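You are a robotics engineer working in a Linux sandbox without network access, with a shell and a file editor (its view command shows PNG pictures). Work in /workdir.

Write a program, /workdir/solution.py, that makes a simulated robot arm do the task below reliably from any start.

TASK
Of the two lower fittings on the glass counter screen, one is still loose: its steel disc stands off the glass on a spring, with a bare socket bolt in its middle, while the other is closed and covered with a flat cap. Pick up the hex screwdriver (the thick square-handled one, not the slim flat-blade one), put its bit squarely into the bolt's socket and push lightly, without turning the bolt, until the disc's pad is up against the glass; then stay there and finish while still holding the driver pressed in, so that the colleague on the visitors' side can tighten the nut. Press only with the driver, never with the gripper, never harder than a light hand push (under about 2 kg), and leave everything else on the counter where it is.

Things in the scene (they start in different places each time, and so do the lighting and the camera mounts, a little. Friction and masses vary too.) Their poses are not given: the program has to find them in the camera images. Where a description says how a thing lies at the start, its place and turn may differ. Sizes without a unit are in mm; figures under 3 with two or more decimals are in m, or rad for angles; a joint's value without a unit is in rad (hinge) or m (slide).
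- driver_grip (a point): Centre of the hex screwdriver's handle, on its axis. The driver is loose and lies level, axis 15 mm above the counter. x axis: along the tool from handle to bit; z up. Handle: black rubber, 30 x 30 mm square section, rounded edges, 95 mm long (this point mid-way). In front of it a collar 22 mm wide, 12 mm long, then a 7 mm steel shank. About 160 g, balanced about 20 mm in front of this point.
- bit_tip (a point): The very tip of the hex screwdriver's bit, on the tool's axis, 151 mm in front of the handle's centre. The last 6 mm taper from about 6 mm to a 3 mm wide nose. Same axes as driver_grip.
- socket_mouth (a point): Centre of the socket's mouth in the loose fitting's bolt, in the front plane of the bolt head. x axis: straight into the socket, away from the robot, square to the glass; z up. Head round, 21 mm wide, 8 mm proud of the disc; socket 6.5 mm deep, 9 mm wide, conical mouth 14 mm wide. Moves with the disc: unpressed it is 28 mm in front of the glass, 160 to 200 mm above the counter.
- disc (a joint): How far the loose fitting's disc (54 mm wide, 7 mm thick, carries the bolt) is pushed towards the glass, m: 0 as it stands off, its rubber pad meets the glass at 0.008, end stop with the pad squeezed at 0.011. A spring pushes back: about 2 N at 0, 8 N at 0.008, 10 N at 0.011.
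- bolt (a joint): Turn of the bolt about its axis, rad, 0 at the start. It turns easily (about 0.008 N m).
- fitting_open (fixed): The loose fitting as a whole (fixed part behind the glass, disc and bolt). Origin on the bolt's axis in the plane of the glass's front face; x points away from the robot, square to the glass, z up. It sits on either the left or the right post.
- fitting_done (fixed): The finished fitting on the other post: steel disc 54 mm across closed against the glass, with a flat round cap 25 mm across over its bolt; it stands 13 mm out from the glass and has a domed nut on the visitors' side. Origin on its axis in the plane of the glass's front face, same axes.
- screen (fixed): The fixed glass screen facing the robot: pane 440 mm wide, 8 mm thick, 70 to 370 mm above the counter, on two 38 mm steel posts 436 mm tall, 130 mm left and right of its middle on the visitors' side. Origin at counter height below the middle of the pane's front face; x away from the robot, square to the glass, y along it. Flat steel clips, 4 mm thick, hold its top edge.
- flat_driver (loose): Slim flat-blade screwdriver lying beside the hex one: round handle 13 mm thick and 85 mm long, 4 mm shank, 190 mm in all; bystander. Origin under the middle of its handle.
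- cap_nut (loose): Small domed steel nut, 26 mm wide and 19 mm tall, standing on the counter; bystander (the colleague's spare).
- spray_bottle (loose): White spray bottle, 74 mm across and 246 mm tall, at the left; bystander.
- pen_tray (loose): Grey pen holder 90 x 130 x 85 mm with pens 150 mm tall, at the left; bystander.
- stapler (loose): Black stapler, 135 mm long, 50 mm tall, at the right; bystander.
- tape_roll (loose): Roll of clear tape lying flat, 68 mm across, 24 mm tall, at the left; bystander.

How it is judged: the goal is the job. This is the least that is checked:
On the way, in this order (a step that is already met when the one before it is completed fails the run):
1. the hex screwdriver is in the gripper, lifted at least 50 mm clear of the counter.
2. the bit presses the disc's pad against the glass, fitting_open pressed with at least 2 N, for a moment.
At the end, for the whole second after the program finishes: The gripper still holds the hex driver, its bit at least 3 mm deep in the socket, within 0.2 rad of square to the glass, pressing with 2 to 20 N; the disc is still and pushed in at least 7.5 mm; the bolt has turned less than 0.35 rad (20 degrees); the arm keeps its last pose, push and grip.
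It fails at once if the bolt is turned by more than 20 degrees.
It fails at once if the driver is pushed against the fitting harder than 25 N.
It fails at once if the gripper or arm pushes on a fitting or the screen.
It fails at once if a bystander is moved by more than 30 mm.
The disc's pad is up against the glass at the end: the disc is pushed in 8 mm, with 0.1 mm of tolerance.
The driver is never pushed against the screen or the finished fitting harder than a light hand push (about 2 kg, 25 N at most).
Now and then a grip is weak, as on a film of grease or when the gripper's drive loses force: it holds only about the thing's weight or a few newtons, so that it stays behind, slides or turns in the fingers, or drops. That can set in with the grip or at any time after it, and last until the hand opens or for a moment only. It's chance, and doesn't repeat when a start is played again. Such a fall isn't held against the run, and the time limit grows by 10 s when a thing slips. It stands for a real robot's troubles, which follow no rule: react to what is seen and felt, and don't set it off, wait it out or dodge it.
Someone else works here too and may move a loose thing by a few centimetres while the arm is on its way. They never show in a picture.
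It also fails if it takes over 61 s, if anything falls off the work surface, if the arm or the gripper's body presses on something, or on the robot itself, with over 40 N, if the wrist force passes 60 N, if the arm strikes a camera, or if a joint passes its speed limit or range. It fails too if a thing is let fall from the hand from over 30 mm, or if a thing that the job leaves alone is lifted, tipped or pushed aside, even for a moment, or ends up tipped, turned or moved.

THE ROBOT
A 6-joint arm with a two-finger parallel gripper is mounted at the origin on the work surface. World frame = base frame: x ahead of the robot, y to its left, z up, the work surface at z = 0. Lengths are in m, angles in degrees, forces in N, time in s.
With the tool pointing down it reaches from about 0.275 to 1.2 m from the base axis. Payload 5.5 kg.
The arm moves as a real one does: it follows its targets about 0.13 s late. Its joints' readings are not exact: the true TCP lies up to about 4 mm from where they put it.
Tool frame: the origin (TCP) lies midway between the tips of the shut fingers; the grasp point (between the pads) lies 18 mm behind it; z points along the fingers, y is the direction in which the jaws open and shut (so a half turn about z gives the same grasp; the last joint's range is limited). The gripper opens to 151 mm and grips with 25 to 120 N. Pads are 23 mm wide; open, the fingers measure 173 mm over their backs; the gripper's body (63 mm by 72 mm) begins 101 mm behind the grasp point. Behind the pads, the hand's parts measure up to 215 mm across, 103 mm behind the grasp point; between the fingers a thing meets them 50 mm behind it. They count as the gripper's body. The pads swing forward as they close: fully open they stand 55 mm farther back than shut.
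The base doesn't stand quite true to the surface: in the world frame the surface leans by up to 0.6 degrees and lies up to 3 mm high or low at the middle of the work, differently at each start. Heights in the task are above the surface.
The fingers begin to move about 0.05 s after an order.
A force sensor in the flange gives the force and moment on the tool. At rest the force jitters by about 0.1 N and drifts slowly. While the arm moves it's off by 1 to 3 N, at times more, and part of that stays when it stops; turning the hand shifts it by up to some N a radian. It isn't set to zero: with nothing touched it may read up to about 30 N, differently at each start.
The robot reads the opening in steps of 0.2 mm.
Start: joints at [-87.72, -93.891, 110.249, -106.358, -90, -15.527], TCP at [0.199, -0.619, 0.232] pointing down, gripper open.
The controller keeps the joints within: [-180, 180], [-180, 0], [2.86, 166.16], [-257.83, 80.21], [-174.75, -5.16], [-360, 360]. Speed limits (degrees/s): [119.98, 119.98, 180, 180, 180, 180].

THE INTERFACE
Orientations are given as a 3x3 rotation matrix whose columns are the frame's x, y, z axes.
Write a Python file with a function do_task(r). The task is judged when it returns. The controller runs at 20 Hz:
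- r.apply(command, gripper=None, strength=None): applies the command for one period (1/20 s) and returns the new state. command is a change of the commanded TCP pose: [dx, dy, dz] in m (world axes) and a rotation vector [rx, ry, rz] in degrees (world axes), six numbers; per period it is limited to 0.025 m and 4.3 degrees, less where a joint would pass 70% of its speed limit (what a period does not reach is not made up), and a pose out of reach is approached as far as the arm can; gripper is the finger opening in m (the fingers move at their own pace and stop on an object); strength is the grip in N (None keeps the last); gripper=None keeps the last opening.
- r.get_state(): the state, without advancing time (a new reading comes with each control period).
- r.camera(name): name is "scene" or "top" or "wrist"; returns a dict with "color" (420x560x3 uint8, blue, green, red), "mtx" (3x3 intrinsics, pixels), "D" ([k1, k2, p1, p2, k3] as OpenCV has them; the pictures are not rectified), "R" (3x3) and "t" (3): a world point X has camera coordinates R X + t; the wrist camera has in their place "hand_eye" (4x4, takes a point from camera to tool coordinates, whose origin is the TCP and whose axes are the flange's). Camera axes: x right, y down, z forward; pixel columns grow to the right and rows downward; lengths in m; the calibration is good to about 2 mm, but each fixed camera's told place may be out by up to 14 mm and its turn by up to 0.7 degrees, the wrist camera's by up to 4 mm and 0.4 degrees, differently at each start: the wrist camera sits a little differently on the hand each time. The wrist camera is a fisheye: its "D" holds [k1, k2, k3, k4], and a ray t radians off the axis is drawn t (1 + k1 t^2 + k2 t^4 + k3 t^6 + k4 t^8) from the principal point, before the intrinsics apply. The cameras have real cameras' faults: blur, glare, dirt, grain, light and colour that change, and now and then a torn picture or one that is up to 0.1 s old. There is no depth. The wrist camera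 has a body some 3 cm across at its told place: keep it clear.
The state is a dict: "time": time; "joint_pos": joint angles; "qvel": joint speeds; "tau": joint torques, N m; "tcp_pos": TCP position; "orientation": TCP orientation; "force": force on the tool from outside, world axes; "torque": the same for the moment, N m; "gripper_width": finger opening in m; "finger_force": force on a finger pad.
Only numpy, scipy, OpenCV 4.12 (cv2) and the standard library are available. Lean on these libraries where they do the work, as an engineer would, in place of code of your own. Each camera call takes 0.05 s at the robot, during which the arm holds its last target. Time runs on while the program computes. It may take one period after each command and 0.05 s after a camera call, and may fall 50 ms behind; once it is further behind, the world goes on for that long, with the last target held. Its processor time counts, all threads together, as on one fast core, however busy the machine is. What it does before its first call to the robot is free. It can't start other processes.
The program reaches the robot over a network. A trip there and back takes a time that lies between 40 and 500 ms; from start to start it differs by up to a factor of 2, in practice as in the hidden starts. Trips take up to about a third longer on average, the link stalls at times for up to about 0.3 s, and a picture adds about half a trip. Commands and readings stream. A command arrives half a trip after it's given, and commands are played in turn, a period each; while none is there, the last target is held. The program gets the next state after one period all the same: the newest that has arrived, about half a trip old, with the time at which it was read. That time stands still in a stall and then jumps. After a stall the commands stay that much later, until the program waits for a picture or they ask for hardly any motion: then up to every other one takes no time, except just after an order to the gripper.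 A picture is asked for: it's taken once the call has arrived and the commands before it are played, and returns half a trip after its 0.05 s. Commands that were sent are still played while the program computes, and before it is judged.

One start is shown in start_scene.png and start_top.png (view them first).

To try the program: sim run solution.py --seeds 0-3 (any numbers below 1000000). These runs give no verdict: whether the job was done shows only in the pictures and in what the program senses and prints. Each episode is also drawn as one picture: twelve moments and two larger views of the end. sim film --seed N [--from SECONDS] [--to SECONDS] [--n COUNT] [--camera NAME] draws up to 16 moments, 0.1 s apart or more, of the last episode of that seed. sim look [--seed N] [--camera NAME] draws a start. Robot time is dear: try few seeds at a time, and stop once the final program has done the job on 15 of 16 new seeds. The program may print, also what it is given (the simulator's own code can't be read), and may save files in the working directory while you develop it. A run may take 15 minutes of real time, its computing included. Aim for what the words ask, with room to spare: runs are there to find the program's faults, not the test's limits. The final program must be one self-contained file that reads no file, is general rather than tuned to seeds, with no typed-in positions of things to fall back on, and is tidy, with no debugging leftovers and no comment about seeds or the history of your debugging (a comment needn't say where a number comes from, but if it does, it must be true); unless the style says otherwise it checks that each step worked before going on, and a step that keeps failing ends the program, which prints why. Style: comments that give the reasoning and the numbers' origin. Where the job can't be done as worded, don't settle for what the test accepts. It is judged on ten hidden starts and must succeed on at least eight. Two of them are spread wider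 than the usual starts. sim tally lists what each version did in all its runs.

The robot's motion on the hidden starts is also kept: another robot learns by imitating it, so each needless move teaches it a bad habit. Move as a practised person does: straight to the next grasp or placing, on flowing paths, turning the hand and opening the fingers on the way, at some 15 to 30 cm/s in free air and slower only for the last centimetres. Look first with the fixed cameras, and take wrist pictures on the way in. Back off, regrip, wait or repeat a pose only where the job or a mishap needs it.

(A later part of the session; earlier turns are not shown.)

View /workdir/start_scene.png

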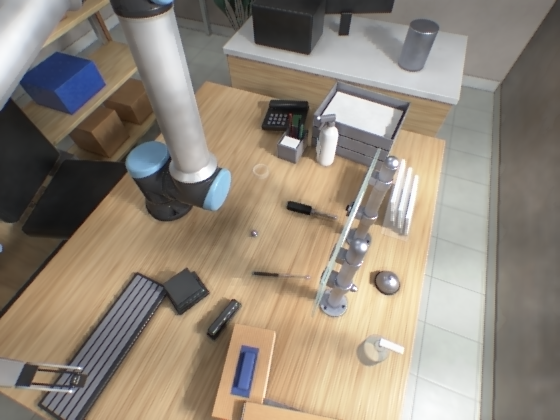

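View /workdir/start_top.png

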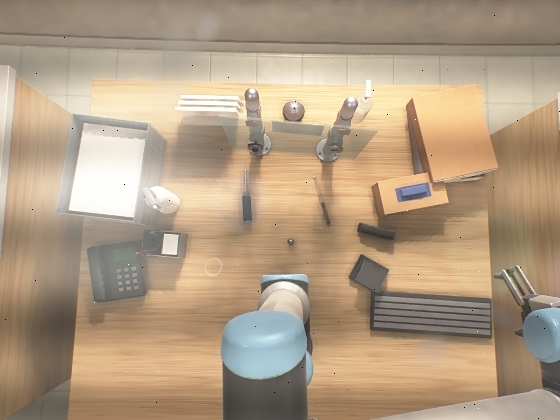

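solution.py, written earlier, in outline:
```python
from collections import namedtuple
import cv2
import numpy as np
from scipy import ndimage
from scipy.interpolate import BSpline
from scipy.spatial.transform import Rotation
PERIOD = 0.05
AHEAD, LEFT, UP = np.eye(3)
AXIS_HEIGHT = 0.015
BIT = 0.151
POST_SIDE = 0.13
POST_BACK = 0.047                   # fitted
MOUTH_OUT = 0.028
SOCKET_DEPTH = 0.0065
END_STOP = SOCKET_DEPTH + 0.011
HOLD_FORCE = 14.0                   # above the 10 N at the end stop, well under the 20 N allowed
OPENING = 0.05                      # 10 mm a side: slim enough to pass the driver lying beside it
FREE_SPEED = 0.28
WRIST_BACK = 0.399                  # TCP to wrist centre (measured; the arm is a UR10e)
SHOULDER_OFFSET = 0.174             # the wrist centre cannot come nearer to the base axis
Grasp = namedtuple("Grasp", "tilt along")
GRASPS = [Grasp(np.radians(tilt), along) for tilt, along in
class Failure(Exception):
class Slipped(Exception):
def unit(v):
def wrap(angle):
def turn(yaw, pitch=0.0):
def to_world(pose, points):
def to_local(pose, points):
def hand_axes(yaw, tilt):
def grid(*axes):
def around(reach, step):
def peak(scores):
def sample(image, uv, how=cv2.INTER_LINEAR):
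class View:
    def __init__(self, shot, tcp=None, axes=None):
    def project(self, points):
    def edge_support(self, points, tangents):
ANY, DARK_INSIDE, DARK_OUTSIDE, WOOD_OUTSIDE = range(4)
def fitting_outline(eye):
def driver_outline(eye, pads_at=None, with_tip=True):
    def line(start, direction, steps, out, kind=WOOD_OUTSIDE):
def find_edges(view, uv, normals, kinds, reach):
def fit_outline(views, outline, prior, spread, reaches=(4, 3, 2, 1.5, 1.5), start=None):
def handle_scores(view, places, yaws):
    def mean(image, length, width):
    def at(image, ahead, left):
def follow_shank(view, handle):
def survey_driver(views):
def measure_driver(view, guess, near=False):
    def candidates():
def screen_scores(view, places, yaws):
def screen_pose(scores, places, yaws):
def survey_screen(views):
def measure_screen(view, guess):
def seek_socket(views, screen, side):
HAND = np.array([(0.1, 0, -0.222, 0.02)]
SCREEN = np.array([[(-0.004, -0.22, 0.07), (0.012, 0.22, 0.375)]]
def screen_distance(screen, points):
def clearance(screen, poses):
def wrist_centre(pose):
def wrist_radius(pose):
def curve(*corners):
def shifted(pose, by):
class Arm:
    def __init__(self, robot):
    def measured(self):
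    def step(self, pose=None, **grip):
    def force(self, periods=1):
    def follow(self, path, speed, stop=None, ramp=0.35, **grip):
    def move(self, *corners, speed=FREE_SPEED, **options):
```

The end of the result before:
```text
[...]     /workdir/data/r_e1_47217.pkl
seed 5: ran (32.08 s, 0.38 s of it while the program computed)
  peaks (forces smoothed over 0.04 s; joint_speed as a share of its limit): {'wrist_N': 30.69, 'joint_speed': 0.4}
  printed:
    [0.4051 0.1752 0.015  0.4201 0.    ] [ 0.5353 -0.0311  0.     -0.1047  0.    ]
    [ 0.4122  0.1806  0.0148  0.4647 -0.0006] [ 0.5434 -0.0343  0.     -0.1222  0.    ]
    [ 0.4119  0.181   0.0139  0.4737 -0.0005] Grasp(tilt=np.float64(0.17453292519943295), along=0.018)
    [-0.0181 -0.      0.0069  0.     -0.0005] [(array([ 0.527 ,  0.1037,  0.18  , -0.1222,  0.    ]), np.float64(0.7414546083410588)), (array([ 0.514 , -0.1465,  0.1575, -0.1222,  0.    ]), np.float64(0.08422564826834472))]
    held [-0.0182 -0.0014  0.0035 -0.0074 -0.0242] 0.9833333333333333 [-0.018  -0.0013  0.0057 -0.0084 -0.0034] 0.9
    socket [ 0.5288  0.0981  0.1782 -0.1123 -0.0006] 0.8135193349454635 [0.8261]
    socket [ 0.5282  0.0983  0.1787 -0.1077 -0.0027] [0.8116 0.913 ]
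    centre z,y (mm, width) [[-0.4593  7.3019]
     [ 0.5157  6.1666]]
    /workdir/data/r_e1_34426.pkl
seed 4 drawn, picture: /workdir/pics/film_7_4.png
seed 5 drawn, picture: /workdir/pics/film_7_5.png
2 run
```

```bash
cd /workdir; python3 - <<'E'
import pickle,numpy as np,sys,collections
Grasp=collections.namedtuple('Grasp','tilt along')
np.set_printoptions(precision=2,suppress=True,linewidth=200)
log,shots,E=pickle.load(open('data/r_e1_47217.pkl','rb'))
T=np.array(E['T']);T[:,1:7]*=1e3
print(T[:190:2]);print(T[190::8])
print([(s[0],s[2]['time'],s[3]) for s in shots])
for s,c,k in log[shots[3][3]:shots[3][3]+45]: print(round(s['time'],2),s['tcp_pos']*1e3,c[:3]*1e3,s['force'],s['gripper_width'],round(s['finger_force'],1),k)
E
```

View /workdir/pics/film_7_5.png

```text
Traceback (most recent call last):
  File "<stdin>", line 4, in <module>
ModuleNotFoundError: No module named 'program'
```

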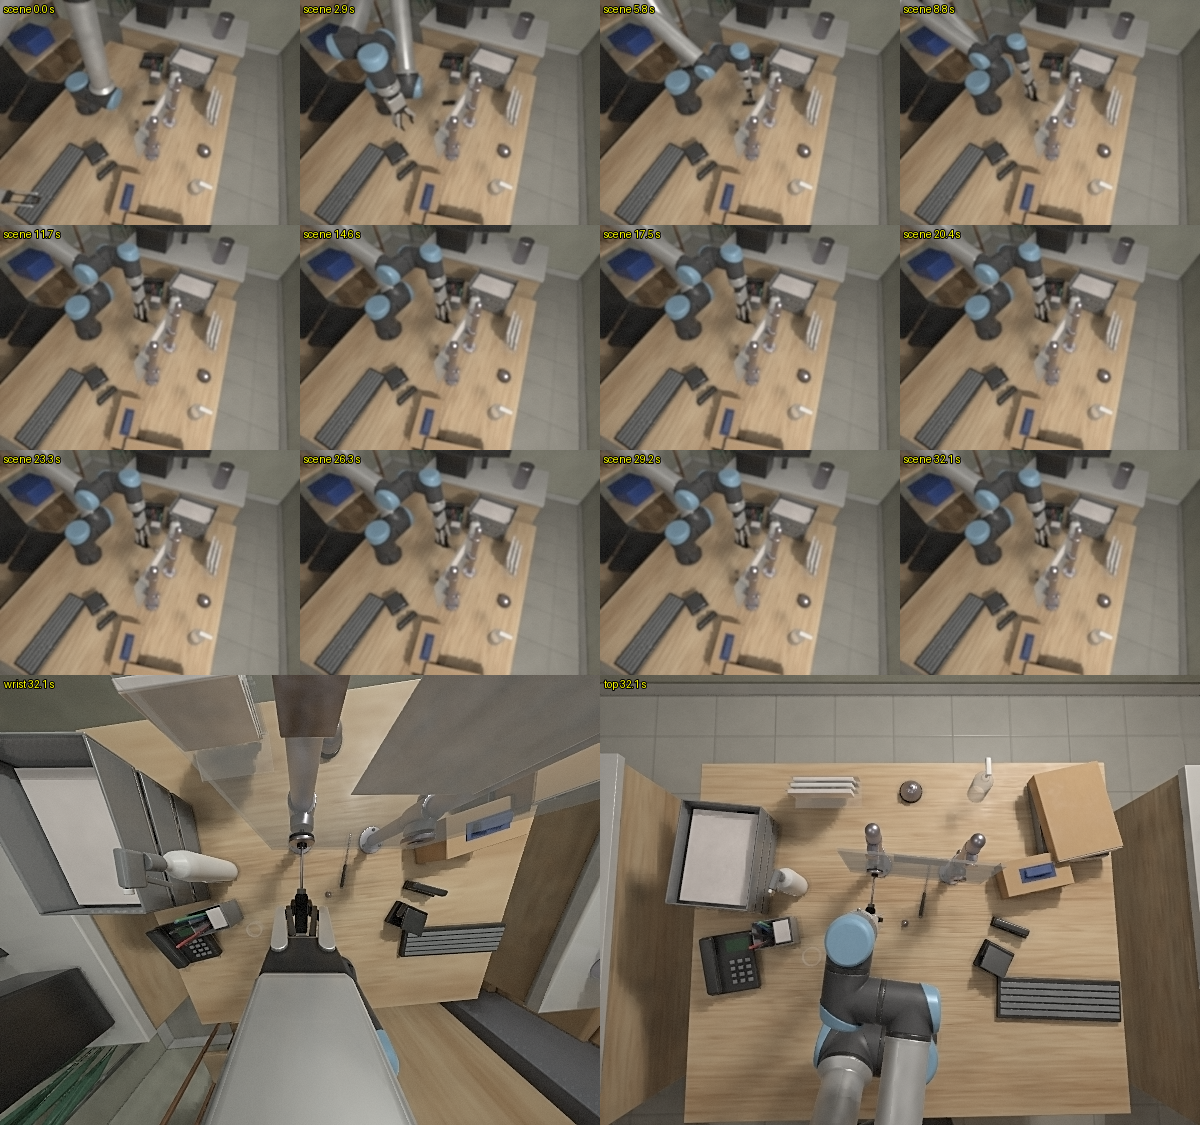

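```bash
cd /workdir; cat > dev/load.py <<'E'
import pickle,numpy as np,sys
sys.path.insert(0,'/workdir')
import solution;sys.modules['program']=solution
np.set_printoptions(precision=2,suppress=True,linewidth=200,threshold=100000)
load=lambda f:pickle.load(open(f,'rb'))
E
PYTHONPATH=dev python3 - <<'E'
from load import *
log,shots,E=load('data/r_e1_47217.pkl')
T=np.array(E['T']);T[:,1:7]*=1e3
print(T[:150:2]);print(T[150::8])
print([(s[0],s[2]['time'],s[3]) for s in shots])
for s,c,k in log[shots[3][3]:shots[3][3]+45]: print(round(s['time'],2),s['tcp_pos']*1e3,c[:3]*1e3,s['force'],s['gripper_width'],round(s['finger_force'],1),k)
log,shots,E=load('data/r_e1_34426.pkl')
T=np.array(E['T']);T[:,1:7]*=1e3
print(T[:150:3])
E
```

```text
Traceback (most recent call last):
  File "<stdin>", line 1, in <module>
  File "/workdir/dev/load.py", line 3, in <module>
    import solution;sys.modules['program']=solution
    ^^^^^^^^^^^^^^^
  File "/workdir/solution.py", line 13, in <module>
    import cv2
ModuleNotFoundError: No module named 'cv2'
```

```bash
cd /workdir; cat > dev/t6.py <<'E'
from load import *
log,shots,E=load('data/r_e1_47217.pkl')
T=np.array(E['T']);T[:,1:7]*=1e3
print(T[:150:2]);print(T[150::8])
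print([(s[0],s[2]['time'],s[3]) for s in shots])
for s,c,k in log[shots[3][3]:shots[3][3]+45]: print(round(s['time'],2),s['tcp_pos']*1e3,c[:3]*1e3,s['force'],s['gripper_width'],round(s['finger_force'],1),k)
log,shots,E=load('data/r_e1_34426.pkl')
T=np.array(E['T']);T[:,1:7]*=1e3
print(T[:150:3])
E
python3 dev/t6.py
```

```text
[[  9.82  -3.     0.     0.    -5.03   0.04  -0.15   0.14  -0.69  -0.16]
 [  9.93  -2.4    0.     0.    -3.58   0.04  -0.16  -0.31  -0.18  -0.03]
 [ 10.03  -1.8    0.     0.    -3.09   0.05  -0.16  -0.85  -0.34  -0.04]
 [ 10.12  -1.2    0.     0.    -2.6    0.05  -0.16  -0.62  -0.18  -0.45]
 [ 10.21  -0.6    0.     0.    -2.07   0.05  -0.15  -0.36   0.11  -0.1 ]
 [ 10.32  -0.     0.     0.    -1.42   0.05  -0.15  -0.71  -0.21  -0.47]
 [ 10.42   0.6    0.     0.    -0.83   0.05  -0.15  -1.01  -0.1   -0.31]
 [ 10.52   1.2    0.     0.    -0.26   0.05  -0.14  -0.91  -0.27  -0.33]
 [ 10.62   1.8    0.     0.     0.33   0.05  -0.14  -0.89  -0.16  -0.16]
 [ 10.72   2.4    0.     0.     0.98   0.05  -0.13  -0.98  -0.48  -0.49]
 [ 10.82   3.     0.     0.     1.53   0.05  -0.14  -0.71  -0.34  -0.41]
 [ 10.92   3.6    0.     0.     2.13   0.05  -0.15  -0.67   0.16  -0.36]
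 [ 11.02   4.2    0.     0.     2.73   0.05  -0.15  -0.49   0.03  -0.15]
 [ 11.12   4.8    0.     0.     3.33   0.05  -0.15  -0.8   -0.18   0.07]
 [ 11.21   5.4    0.     0.     3.88   0.05  -0.15  -0.74  -0.2   -0.24]
 [ 11.32   6.     0.     0.     4.58   0.05  -0.15  -0.83  -0.22  -0.45]
 [ 11.42   6.6    0.     0.     5.13   0.05  -0.15  -1.05  -0.01  -0.22]
 [ 11.53   7.2    0.     0.     5.78   0.05  -0.15  -0.64  -0.08  -0.6 ]
 [ 11.62   7.8    0.     0.     6.33   0.05  -0.15  -0.79  -0.13  -0.49]
 [ 11.72   8.4    0.     0.     6.81   0.06  -0.28  -2.65  -0.04   0.14]
 [ 11.82   9.     0.     0.     7.38   0.06  -0.3   -3.22  -0.23   0.43]
 [ 11.93   9.5    0.     0.     7.95   0.06  -0.32  -3.77  -0.44   0.98]
 [ 12.02   9.9    0.     0.     8.48   0.07  -0.34  -3.81  -0.37   0.78]
 [ 12.12  10.3    0.     0.     8.97   0.07  -0.36  -4.07  -0.27   0.53]
 [ 12.22  10.7    0.     0.     9.37   0.07  -0.37  -4.46  -0.     0.58]
 [ 12.32  11.1    0.     0.     9.76   0.07  -0.39  -4.98  -0.03   0.85]
 [ 12.42  11.5    0.     0.    10.14   0.08  -0.4   -5.22  -0.26   0.82]
 [ 12.52  11.9    0.     0.    10.52   0.08  -0.42  -5.25  -0.23   0.72]
 [ 12.61  12.3    0.     0.    10.87   0.08  -0.43  -5.57  -0.02   0.79]
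 [ 12.72  12.7    0.     0.    11.28   0.08  -0.45  -6.12  -0.18   1.09]
 [ 12.82  13.1    0.     0.    11.7    0.08  -0.46  -6.1   -0.33   1.07]
 [ 12.92  13.5    0.     0.    12.05   0.09  -0.48  -6.62  -0.55   1.18]
 [ 13.02  13.9    0.     0.    12.43   0.09  -0.49  -6.81  -0.01   1.41]
 [ 13.12  14.3    0.     0.    12.84   0.09  -0.51  -6.78  -0.39   1.1 ]
 [ 13.22  14.7    0.     0.    13.19   0.09  -0.52  -7.21  -0.11   1.3 ]
 [ 13.32  15.1    0.     0.    13.57   0.1   -0.54  -7.54   0.03   1.96]
 [ 13.43  15.24   0.     0.    13.98   0.1   -0.55  -7.57   0.1    1.56]
 [ 13.52  15.38   0.     0.    14.3    0.1   -0.56  -7.81  -0.34   1.61]
 [ 13.62  15.52   0.     0.    14.5    0.11  -0.58  -8.13  -0.19   1.61]
 [ 13.72  15.66   0.     0.    14.65   0.11  -0.58  -8.27  -0.12   1.68]
 [ 13.82  15.8    0.     0.    14.79   0.12  -0.59  -8.16  -0.13   1.4 ]
 [ 13.93  15.94   0.     0.    14.93   0.12  -0.59  -8.18  -0.02   1.68]
 [ 14.02  16.08   0.     0.    15.05   0.12  -0.6   -8.3   -0.13   1.88]
 [ 14.12  16.22   0.     0.    15.19   0.12  -0.6   -8.34  -0.1    1.57]
 [ 14.22  16.36   0.     0.    15.32   0.12  -0.61  -8.59  -0.12   1.68]
 [ 14.32  16.5    0.     0.    15.45   0.12  -0.61  -8.48   0.02   1.47]
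 [ 14.42  16.64   0.     0.    15.59   0.12  -0.62  -8.53   0.01   1.71]
 [ 14.52  16.78   0.     0.    15.72   0.12  -0.63  -8.84  -0.14   1.96]
 [ 14.62  16.92   0.     0.    15.86   0.12  -0.63  -8.83  -0.12   1.92]
 [ 14.72  17.06   0.     0.    16.     0.12  -0.63  -8.97  -0.13   1.78]
 [ 14.81  17.2    0.     0.    16.11   0.12  -0.64  -9.05  -0.29   1.97]
 [ 14.92  17.34   0.     0.    16.25   0.12  -0.64  -8.92  -0.29   1.82]
 [ 15.02  17.48   0.     0.    16.39   0.12  -0.65  -9.21  -0.52   1.77]
 [ 15.12  17.62   0.     0.    16.52   0.12  -0.65  -9.36  -0.24   1.89]
 [ 15.22  17.76   0.     0.    16.66   0.12  -0.66  -9.43  -0.39   1.83]
 [ 15.32  17.9    0.     0.    16.78   0.12  -0.67  -9.1   -0.37   1.77]
 [ 15.43  18.04   0.     0.    16.93   0.12  -0.67  -9.58  -0.25   2.03]
 [ 15.51  18.18   0.     0.    17.04   0.12  -0.67  -9.58  -0.47   1.72]
 [ 15.62  18.32   0.     0.    17.19   0.12  -0.68  -9.73  -0.47   1.93]
 [ 15.72  18.46   0.     0.    17.33   0.12  -0.68  -9.82  -0.61   2.18]
 [ 15.82  18.6    0.     0.    17.46   0.12  -0.69 -10.05  -0.43   2.09]
 [ 15.93  18.74   0.     0.    17.59   0.13  -0.7   -9.92  -0.61   2.16]
 [ 15.98  18.88   0.     0.    17.67   0.12  -0.7  -10.12  -0.47   2.13]
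 [ 16.12  19.02   0.     0.    17.85   0.13  -0.71 -10.07  -0.42   2.12]
 [ 16.22  19.16   0.     0.    17.96   0.13  -0.71 -10.46  -0.43   1.94]
 [ 16.32  19.3    0.     0.    18.05   0.13  -0.75 -11.49  -0.75   2.17]
 [ 16.42  19.44   0.     0.    18.12   0.14  -0.81 -12.75  -0.6    2.57]
 [ 16.52  19.51   0.     0.    18.18   0.15  -0.87 -13.64  -0.75   2.72]
 [ 16.62  19.51   0.     0.    18.25   0.15  -0.93 -14.29  -0.69   3.02]
 [ 16.72  19.51   0.     0.    18.28   0.16  -0.97 -15.01  -0.35   3.08]
 [ 16.82  19.51   0.     0.    18.28   0.16  -0.98 -15.07  -0.6    3.21]
 [ 16.92  19.51   0.     0.    18.29   0.16  -0.98 -14.86  -0.59   3.02]
 [ 17.21  19.01   0.     0.    18.29   0.16  -0.99 -15.06  -0.56   2.93]
 [ 17.31  18.01   0.     0.    18.26   0.14  -0.98 -14.49  -0.64   2.99]
 [ 17.41  17.01   0.     0.    17.93   0.15  -0.89 -10.11  -0.65   0.67]]
[[17.51 16.01  0.    0.   17.11  0.17 -0.9  -9.29 -0.24  0.57]
 [17.91 12.01  0.    0.   13.43  0.16 -0.77 -6.99  0.12 -0.27]
 [18.31  9.51  0.    0.36  9.63  0.14 -0.62 -4.34 -0.76 -1.43]
 [18.71  9.51  0.    1.32  8.92  0.15  0.19 -3.66 -0.43 -1.26]
 [19.11  9.51  0.    2.28  8.92  0.15  1.15 -3.93 -0.46 -1.37]
 [19.52  9.51  0.    3.24  8.92  0.15  2.13 -3.86 -0.19 -1.11]
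 [19.9   9.51  0.    4.2   8.92  0.15  3.05 -4.12 -0.   -1.  ]
 [20.32  9.51  0.    5.16  8.88  0.15  3.99 -3.93 -0.38 -1.6 ]
 [20.72  9.51  0.    5.88  8.76  0.19  4.81 -3.73 -0.59 -2.69]
 [21.12  9.51  0.    4.92  8.77  0.18  4.66 -4.15 -0.3  -2.27]
 [21.51  9.51  0.    3.96  8.91  0.15  3.89 -4.33  0.22 -0.84]
 [21.92  9.51  0.    3.    9.04  0.12  3.07 -4.41  0.02  0.66]
 [22.31  9.51  0.    2.04  9.1   0.09  2.2  -4.08  0.23  0.56]
 [22.71  9.51  0.    1.08  9.1   0.08  1.24 -3.99 -0.28  0.88]
 [23.11  9.51  0.    0.12  9.1   0.09  0.28 -4.05 -0.08  0.88]
 [23.51  9.51  0.   -0.84  9.1   0.08 -0.68 -4.17 -0.29  0.8 ]
 [23.91  9.51  0.   -1.8   9.11  0.08 -1.62 -4.19 -0.3   1.08]
 [24.32  9.51  0.   -2.76  9.24  0.05 -2.45 -4.49 -0.09  2.47]
 [24.71  9.51  0.   -1.2   9.28  0.04 -2.63 -4.6   0.29  2.39]
 [25.12  9.51  0.    1.2   8.95  0.13 -0.64 -3.94 -0.27 -1.17]
 [25.51  9.51  0.96  1.2   8.95  0.52  0.64 -4.19 -1.04 -1.05]
 [25.92  9.51  1.92  1.2   9.    1.45  0.72 -4.01 -0.79 -0.13]
 [26.31  9.51  2.88  1.2   9.01  2.32  0.74 -4.05 -1.56 -0.53]
 [26.72  9.51  2.88  1.2   9.03  3.06  0.79 -4.37 -3.45 -0.35]
 [27.11  9.51  1.92  1.2   9.02  2.48  0.75 -4.34 -1.2  -0.2 ]
 [27.52  9.51  0.96  1.2   9.    1.68  0.7  -4.35  0.42  0.24]
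 [27.91  9.51 -0.    1.2   9.    0.75  0.69 -4.13  0.56 -0.08]
 [28.31  9.51 -0.96  1.2   8.99 -0.21  0.69 -3.83  0.31 -0.27]
 [28.71  9.51 -1.92  1.2   8.99 -1.17  0.69 -4.12  0.51 -0.09]
 [29.12  9.51 -2.88  1.2   8.99 -2.15  0.69 -4.12  1.04 -0.27]
 [29.51  9.51 -3.84  1.2   8.99 -3.    0.67 -4.26  1.61 -0.49]
 [29.91  9.51 -3.54  1.2   8.97 -3.76  0.61 -4.2   3.52 -0.29]
 [30.31  9.51 -1.14  1.2   8.99 -2.41  0.7  -4.2  -0.59 -0.67]]
[('top', 0.125, 0), ('scene', 0.3083, 0), ('wrist', 4.3083, 67), ('wrist', 5.5417, 87), ('wrist', 7.8917, 130), ('wrist', 9.1667, 152), ('wrist', 17.1583, 308)]
5.59 [449.28  99.04  44.25] [-0.01  0.02 -0.49] [-3.06 -1.36 -1.37] 0.050076 0.0 {}
5.64 [449.29  99.04  44.25] [-0.03  0.06 -1.94] [-3.1  -1.27 -1.38] 0.050076 0.0 {}
5.69 [449.3   99.04  44.22] [-0.05  0.08 -3.89] [-3.12 -1.52 -1.43] 0.050076 0.0 {}
5.74 [449.33  99.05  43.95] [-0.04  0.08 -5.34] [-2.86 -1.69 -0.73] 0.050076 0.0 {}
5.8 [449.37  99.07  42.98] [-0.03  0.05 -5.83] [-3.16 -1.6  -0.41] 0.050076 0.0 {}
5.85 [449.49  99.09  41.18] [-0.02  0.03 -5.83] [-3.78 -1.79 -0.46] 0.050076 0.0 {}
5.88 [449.56  99.12  39.2 ] [-0.01  0.02 -5.35] [-3.97 -1.99 -0.54] 0.050076 0.0 {}
5.94 [449.57  99.18  34.33] [-0.    0.01 -3.89] [-3.23 -1.91 -1.24] 0.050076 0.0 {}
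5.98 [449.48  99.23  30.09] [-0.    0.   -1.94] [-3.06 -2.18 -1.36] 0.050076 0.0 {}
6.04 [449.32  99.3   23.77] [-0.    0.   -0.49] [-2.69 -1.73 -2.24] 0.050076 0.0 {}
6.09 [449.29  99.32  18.81] [0. 0. 0.] [-2.91 -1.24 -2.23] 0.050076 0.0 {}
6.15 [449.02  99.37  14.12] [0. 0. 0.] [-3.01 -1.51 -3.42] 0.050076 0.0 {}
6.19 [448.88  99.4   11.92] [0. 0. 0.] [-3.74 -1.34 -2.33] 0.050076 0.0 {'gripper': 0.0, 'strength': 25}
6.25 [448.85  99.41  10.26] [0. 0. 0.] [-3.39 -1.6  -1.81] 0.050076 0.0 {}
6.29 [448.9   99.4    9.73] [0. 0. 0.] [-3.46 -1.67 -1.47] 0.050076 0.0 {}
6.34 [449.    99.39   9.49] [0. 0. 0.] [-3.29 -1.84 -1.44] 0.043656 0.0 {}
6.4 [449.05  99.39   9.33] [0. 0. 0.] [-3.13 -2.07 -1.12] 0.034454 0.0 {}
6.45 [449.22  99.46   9.43] [0. 0. 0.] [-8.02 -0.55  9.71] 0.029103999999999998 24.2 {}
6.49 [449.25  99.45   9.47] [-0.   -0.01  0.51] [-8.91  0.44  8.74] 0.029103999999999998 24.1 {'strength': 80}
6.55 [449.29  99.44   9.49] [-0.01 -0.06  2.26] [-48.63   3.06  84.87] 0.027392 72.5 {}
6.6 [449.66  99.39   9.9 ] [-0.09 -0.5   5.21] [-14.22   1.26  19.37] 0.026536 79.1 {}
6.63 [449.63  99.39   9.97] [-0.37 -2.02  8.47] [-9.2   0.46 11.36] 0.026321999999999998 79.9 {}
6.7 [449.14  99.32  10.59] [-0.95 -5.13 10.45] [-3.05 -1.83 -4.6 ] 0.026321999999999998 81.4 {}
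6.74 [448.74  99.2   12.26] [-1.63 -8.8  10.  ] [-3.57 -0.54 -5.04] 0.026321999999999998 81.4 {}
6.79 [448.38  98.48  16.48] [ -2.08 -11.25   7.97] [-3.73  0.   -6.46] 0.026321999999999998 81.4 {}
6.83 [448.05  96.81  21.95] [ -2.3  -12.42   5.94] [-2.48  0.8  -5.25] 0.026321999999999998 81.4 {}
6.89 [447.4   91.78  31.77] [ -2.41 -13.03   4.4 ] [-2.41  1.99 -2.98] 0.026321999999999998 81.4 {}
6.94 [446.45  84.55  40.75] [ -2.47 -13.36   3.24] [-1.83  1.88 -1.12] 0.026321999999999998 81.4 {}
6.99 [445.02  75.01  48.94] [ -2.51 -13.54   2.35] [-0.74  0.24 -1.38] 0.026321999999999998 81.4 {}
7.04 [443.16  63.84  55.74] [ -2.52 -13.64   1.66] [-2.71 -0.65 -1.7 ] 0.026321999999999998 81.4 {}
7.09 [440.96  51.62  61.07] [ -2.53 -13.7    1.1 ] [-3.47 -1.38 -2.8 ] 0.026321999999999998 81.4 {}
7.14 [438.58  38.77  65.12] [ -2.54 -13.73   0.63] [-2.64 -1.53 -2.86] 0.026321999999999998 81.4 {}
7.19 [436.1   25.54  68.11] [ -2.45 -13.23   0.23] [-3.18 -2.16 -2.79] 0.026321999999999998 81.4 {}
7.25 [433.14   9.84  70.56] [ -2.13 -11.52  -0.04] [-3.4  -1.36 -3.12] 0.026321999999999998 81.4 {}
7.3 [430.59  -3.72  71.94] [-1.59 -8.59 -0.18] [-1.55 -1.87 -1.66] 0.026321999999999998 81.4 {}
7.34 [428.49 -14.94  72.69] [-0.95 -5.15 -0.15] [-2.45 -1.65 -2.19] 0.026321999999999998 81.4 {}
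7.4 [425.67 -29.86  73.25] [-0.41 -2.22 -0.07] [-3.66 -2.93 -2.58] 0.026321999999999998 81.4 {}
7.45 [423.53 -41.    73.41] [-0.09 -0.5  -0.02] [-4.06 -3.09 -2.96] 0.026321999999999998 81.4 {}
7.49 [422.05 -48.51  73.41] [0. 0. 0.] [-4.31 -3.77 -2.12] 0.026321999999999998 81.4 {}
7.54 [420.72 -55.04  73.33] [0. 0. 0.] [-3.27 -3.47 -2.65] 0.026321999999999998 81.4 {}
7.6 [419.77 -59.5   73.21] [0. 0. 0.] [-3.4  -2.43 -2.43] 0.026321999999999998 81.4 {}
7.64 [419.4  -61.16  73.16] [0. 0. 0.] [-3.7  -1.54 -2.69] 0.026321999999999998 81.4 {}
7.69 [419.18 -62.2   73.15] [0. 0. 0.] [-3.28 -1.78 -2.77] 0.026321999999999998 81.4 {}
7.93 [418.96 -62.95  73.1 ] [ 0.2  -0.01  0.29] [-3.24 -1.11 -3.2 ] 0.026321999999999998 81.4 {}
7.99 [418.95 -62.96  73.09] [ 0.89 -0.06  1.29] [-3.17 -1.2  -3.19] 0.026321999999999998 81.4 {}
[[ 10.6   -3.     0.     0.    -4.99  -0.    -0.29  -0.67   0.11  -0.69]
 [ 10.73  -2.1    0.     0.    -3.48   0.    -0.25  -0.44   0.11  -0.3 ]
 [ 10.9   -1.2    0.     0.    -2.66   0.01  -0.23  -1.14  -0.04  -0.47]
 [ 11.04  -0.3    0.     0.    -1.83   0.01  -0.23  -0.75   0.24  -0.05]
 [ 11.18   0.6    0.     0.    -0.98   0.01  -0.23  -0.52   0.16  -0.91]
 [ 11.35   1.5    0.     0.     0.02   0.01  -0.23  -0.47   0.14  -0.7 ]
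 [ 11.49   2.4    0.     0.     0.87   0.01  -0.23  -0.92   0.39  -0.69]
 [ 11.64   3.3    0.     0.     1.77   0.01  -0.23  -0.79   0.33  -0.24]
 [ 11.78   4.2    0.     0.     2.62   0.01  -0.23  -1.33  -0.03  -0.74]
 [ 11.94   5.1    0.     0.     3.57   0.01  -0.23  -0.86   0.19  -0.77]
 [ 12.09   6.     0.     0.     4.47   0.01  -0.23  -0.57   0.3   -0.69]
 [ 12.24   6.9    0.     0.     5.37   0.01  -0.23  -0.71   0.1   -0.34]
 [ 12.38   7.8    0.     0.     6.17   0.01  -0.23  -1.4   -0.01  -0.38]
 [ 12.54   8.7    0.     0.     6.99   0.01  -0.37  -3.3   -0.17  -0.39]
 [ 12.69   9.5    0.     0.     7.84   0.01  -0.4   -4.09  -0.19   0.07]
 [ 12.84  10.1    0.     0.     8.67   0.01  -0.44  -4.86   0.05   0.25]
 [ 12.98  10.7    0.     0.     9.28   0.02  -0.46  -5.17   0.     0.41]
 [ 13.14  11.3    0.     0.     9.89   0.02  -0.49  -5.29  -0.19   0.34]
 [ 13.3   11.9    0.     0.    10.49   0.02  -0.51  -5.77  -0.16   0.29]
 [ 13.43  12.5    0.     0.    11.     0.02  -0.53  -6.11  -0.34   0.56]
 [ 13.59  13.1    0.     0.    11.6    0.02  -0.56  -6.67   0.01   0.68]
 [ 13.74  13.7    0.     0.    12.17   0.02  -0.58  -6.68  -0.5    0.64]
 [ 13.89  14.3    0.     0.    12.74   0.02  -0.6   -7.3   -0.28   0.67]
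 [ 14.04  14.9    0.     0.    13.31   0.02  -0.63  -7.61  -0.27   0.83]
 [ 14.19  15.24   0.     0.    13.89   0.03  -0.65  -8.18  -0.09   1.08]
 [ 14.33  15.45   0.     0.    14.33   0.03  -0.67  -8.1   -0.08   1.23]
 [ 14.49  15.66   0.     0.    14.59   0.03  -0.68  -8.48  -0.19   1.11]
 [ 14.64  15.87   0.     0.    14.79   0.03  -0.69  -8.49  -0.23   0.96]
 [ 14.79  16.08   0.     0.    14.99   0.03  -0.69  -9.08  -0.37   1.1 ]
 [ 14.94  16.29   0.     0.    15.19   0.03  -0.7   -9.27  -0.15   1.07]
 [ 15.09  16.5    0.     0.    15.39   0.03  -0.71  -9.4    0.05   1.33]
 [ 15.25  16.71   0.     0.    15.6    0.04  -0.72  -9.89  -0.24   1.45]
 [ 15.39  16.92   0.     0.    15.79   0.04  -0.73  -9.4   -0.18   1.14]
 [ 15.54  17.13   0.     0.    15.96   0.04  -0.73  -9.72  -0.1    1.3 ]
 [ 15.68  17.34   0.     0.    16.18   0.04  -0.74  -9.73  -0.21   1.07]
 [ 15.85  17.55   0.     0.    16.4    0.04  -0.75  -9.71  -0.2    1.37]
 [ 15.99  17.76   0.     0.    16.59   0.04  -0.76 -10.16  -0.19   1.4 ]
 [ 16.14  17.97   0.     0.    16.79   0.04  -0.77 -10.31  -0.02   1.51]
 [ 16.29  18.18   0.     0.    16.99   0.04  -0.77 -10.07  -0.06   1.38]
 [ 16.44  18.39   0.     0.    17.19   0.04  -0.78 -10.38  -0.24   1.3 ]
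 [ 16.59  18.6    0.     0.    17.39   0.04  -0.79 -10.3   -0.08   1.24]
 [ 16.73  18.81   0.     0.    17.58   0.05  -0.8  -10.47  -0.21   1.53]
 [ 16.89  19.02   0.     0.    17.74   0.05  -0.84 -11.85  -0.28   1.83]
 [ 17.04  19.23   0.     0.    17.84   0.05  -0.93 -13.34  -0.31   2.34]
 [ 17.2   19.23   0.     0.    17.93   0.06  -1.03 -14.88  -0.31   2.64]
 [ 17.34  19.23   0.     0.    17.97   0.06  -1.07 -15.19  -0.08   2.77]
 [ 17.5   19.23   0.     0.    17.97   0.06  -1.07 -15.22  -0.16   2.71]
 [ 17.83  18.23   0.     0.    17.97   0.07  -1.07 -15.17  -0.03   2.59]
 [ 17.99  16.73   0.     0.    17.65   0.05  -0.91  -9.96   0.19   0.51]
 [ 18.13  15.23   0.     0.    16.39   0.05  -0.92  -9.48  -0.22   0.12]]
```

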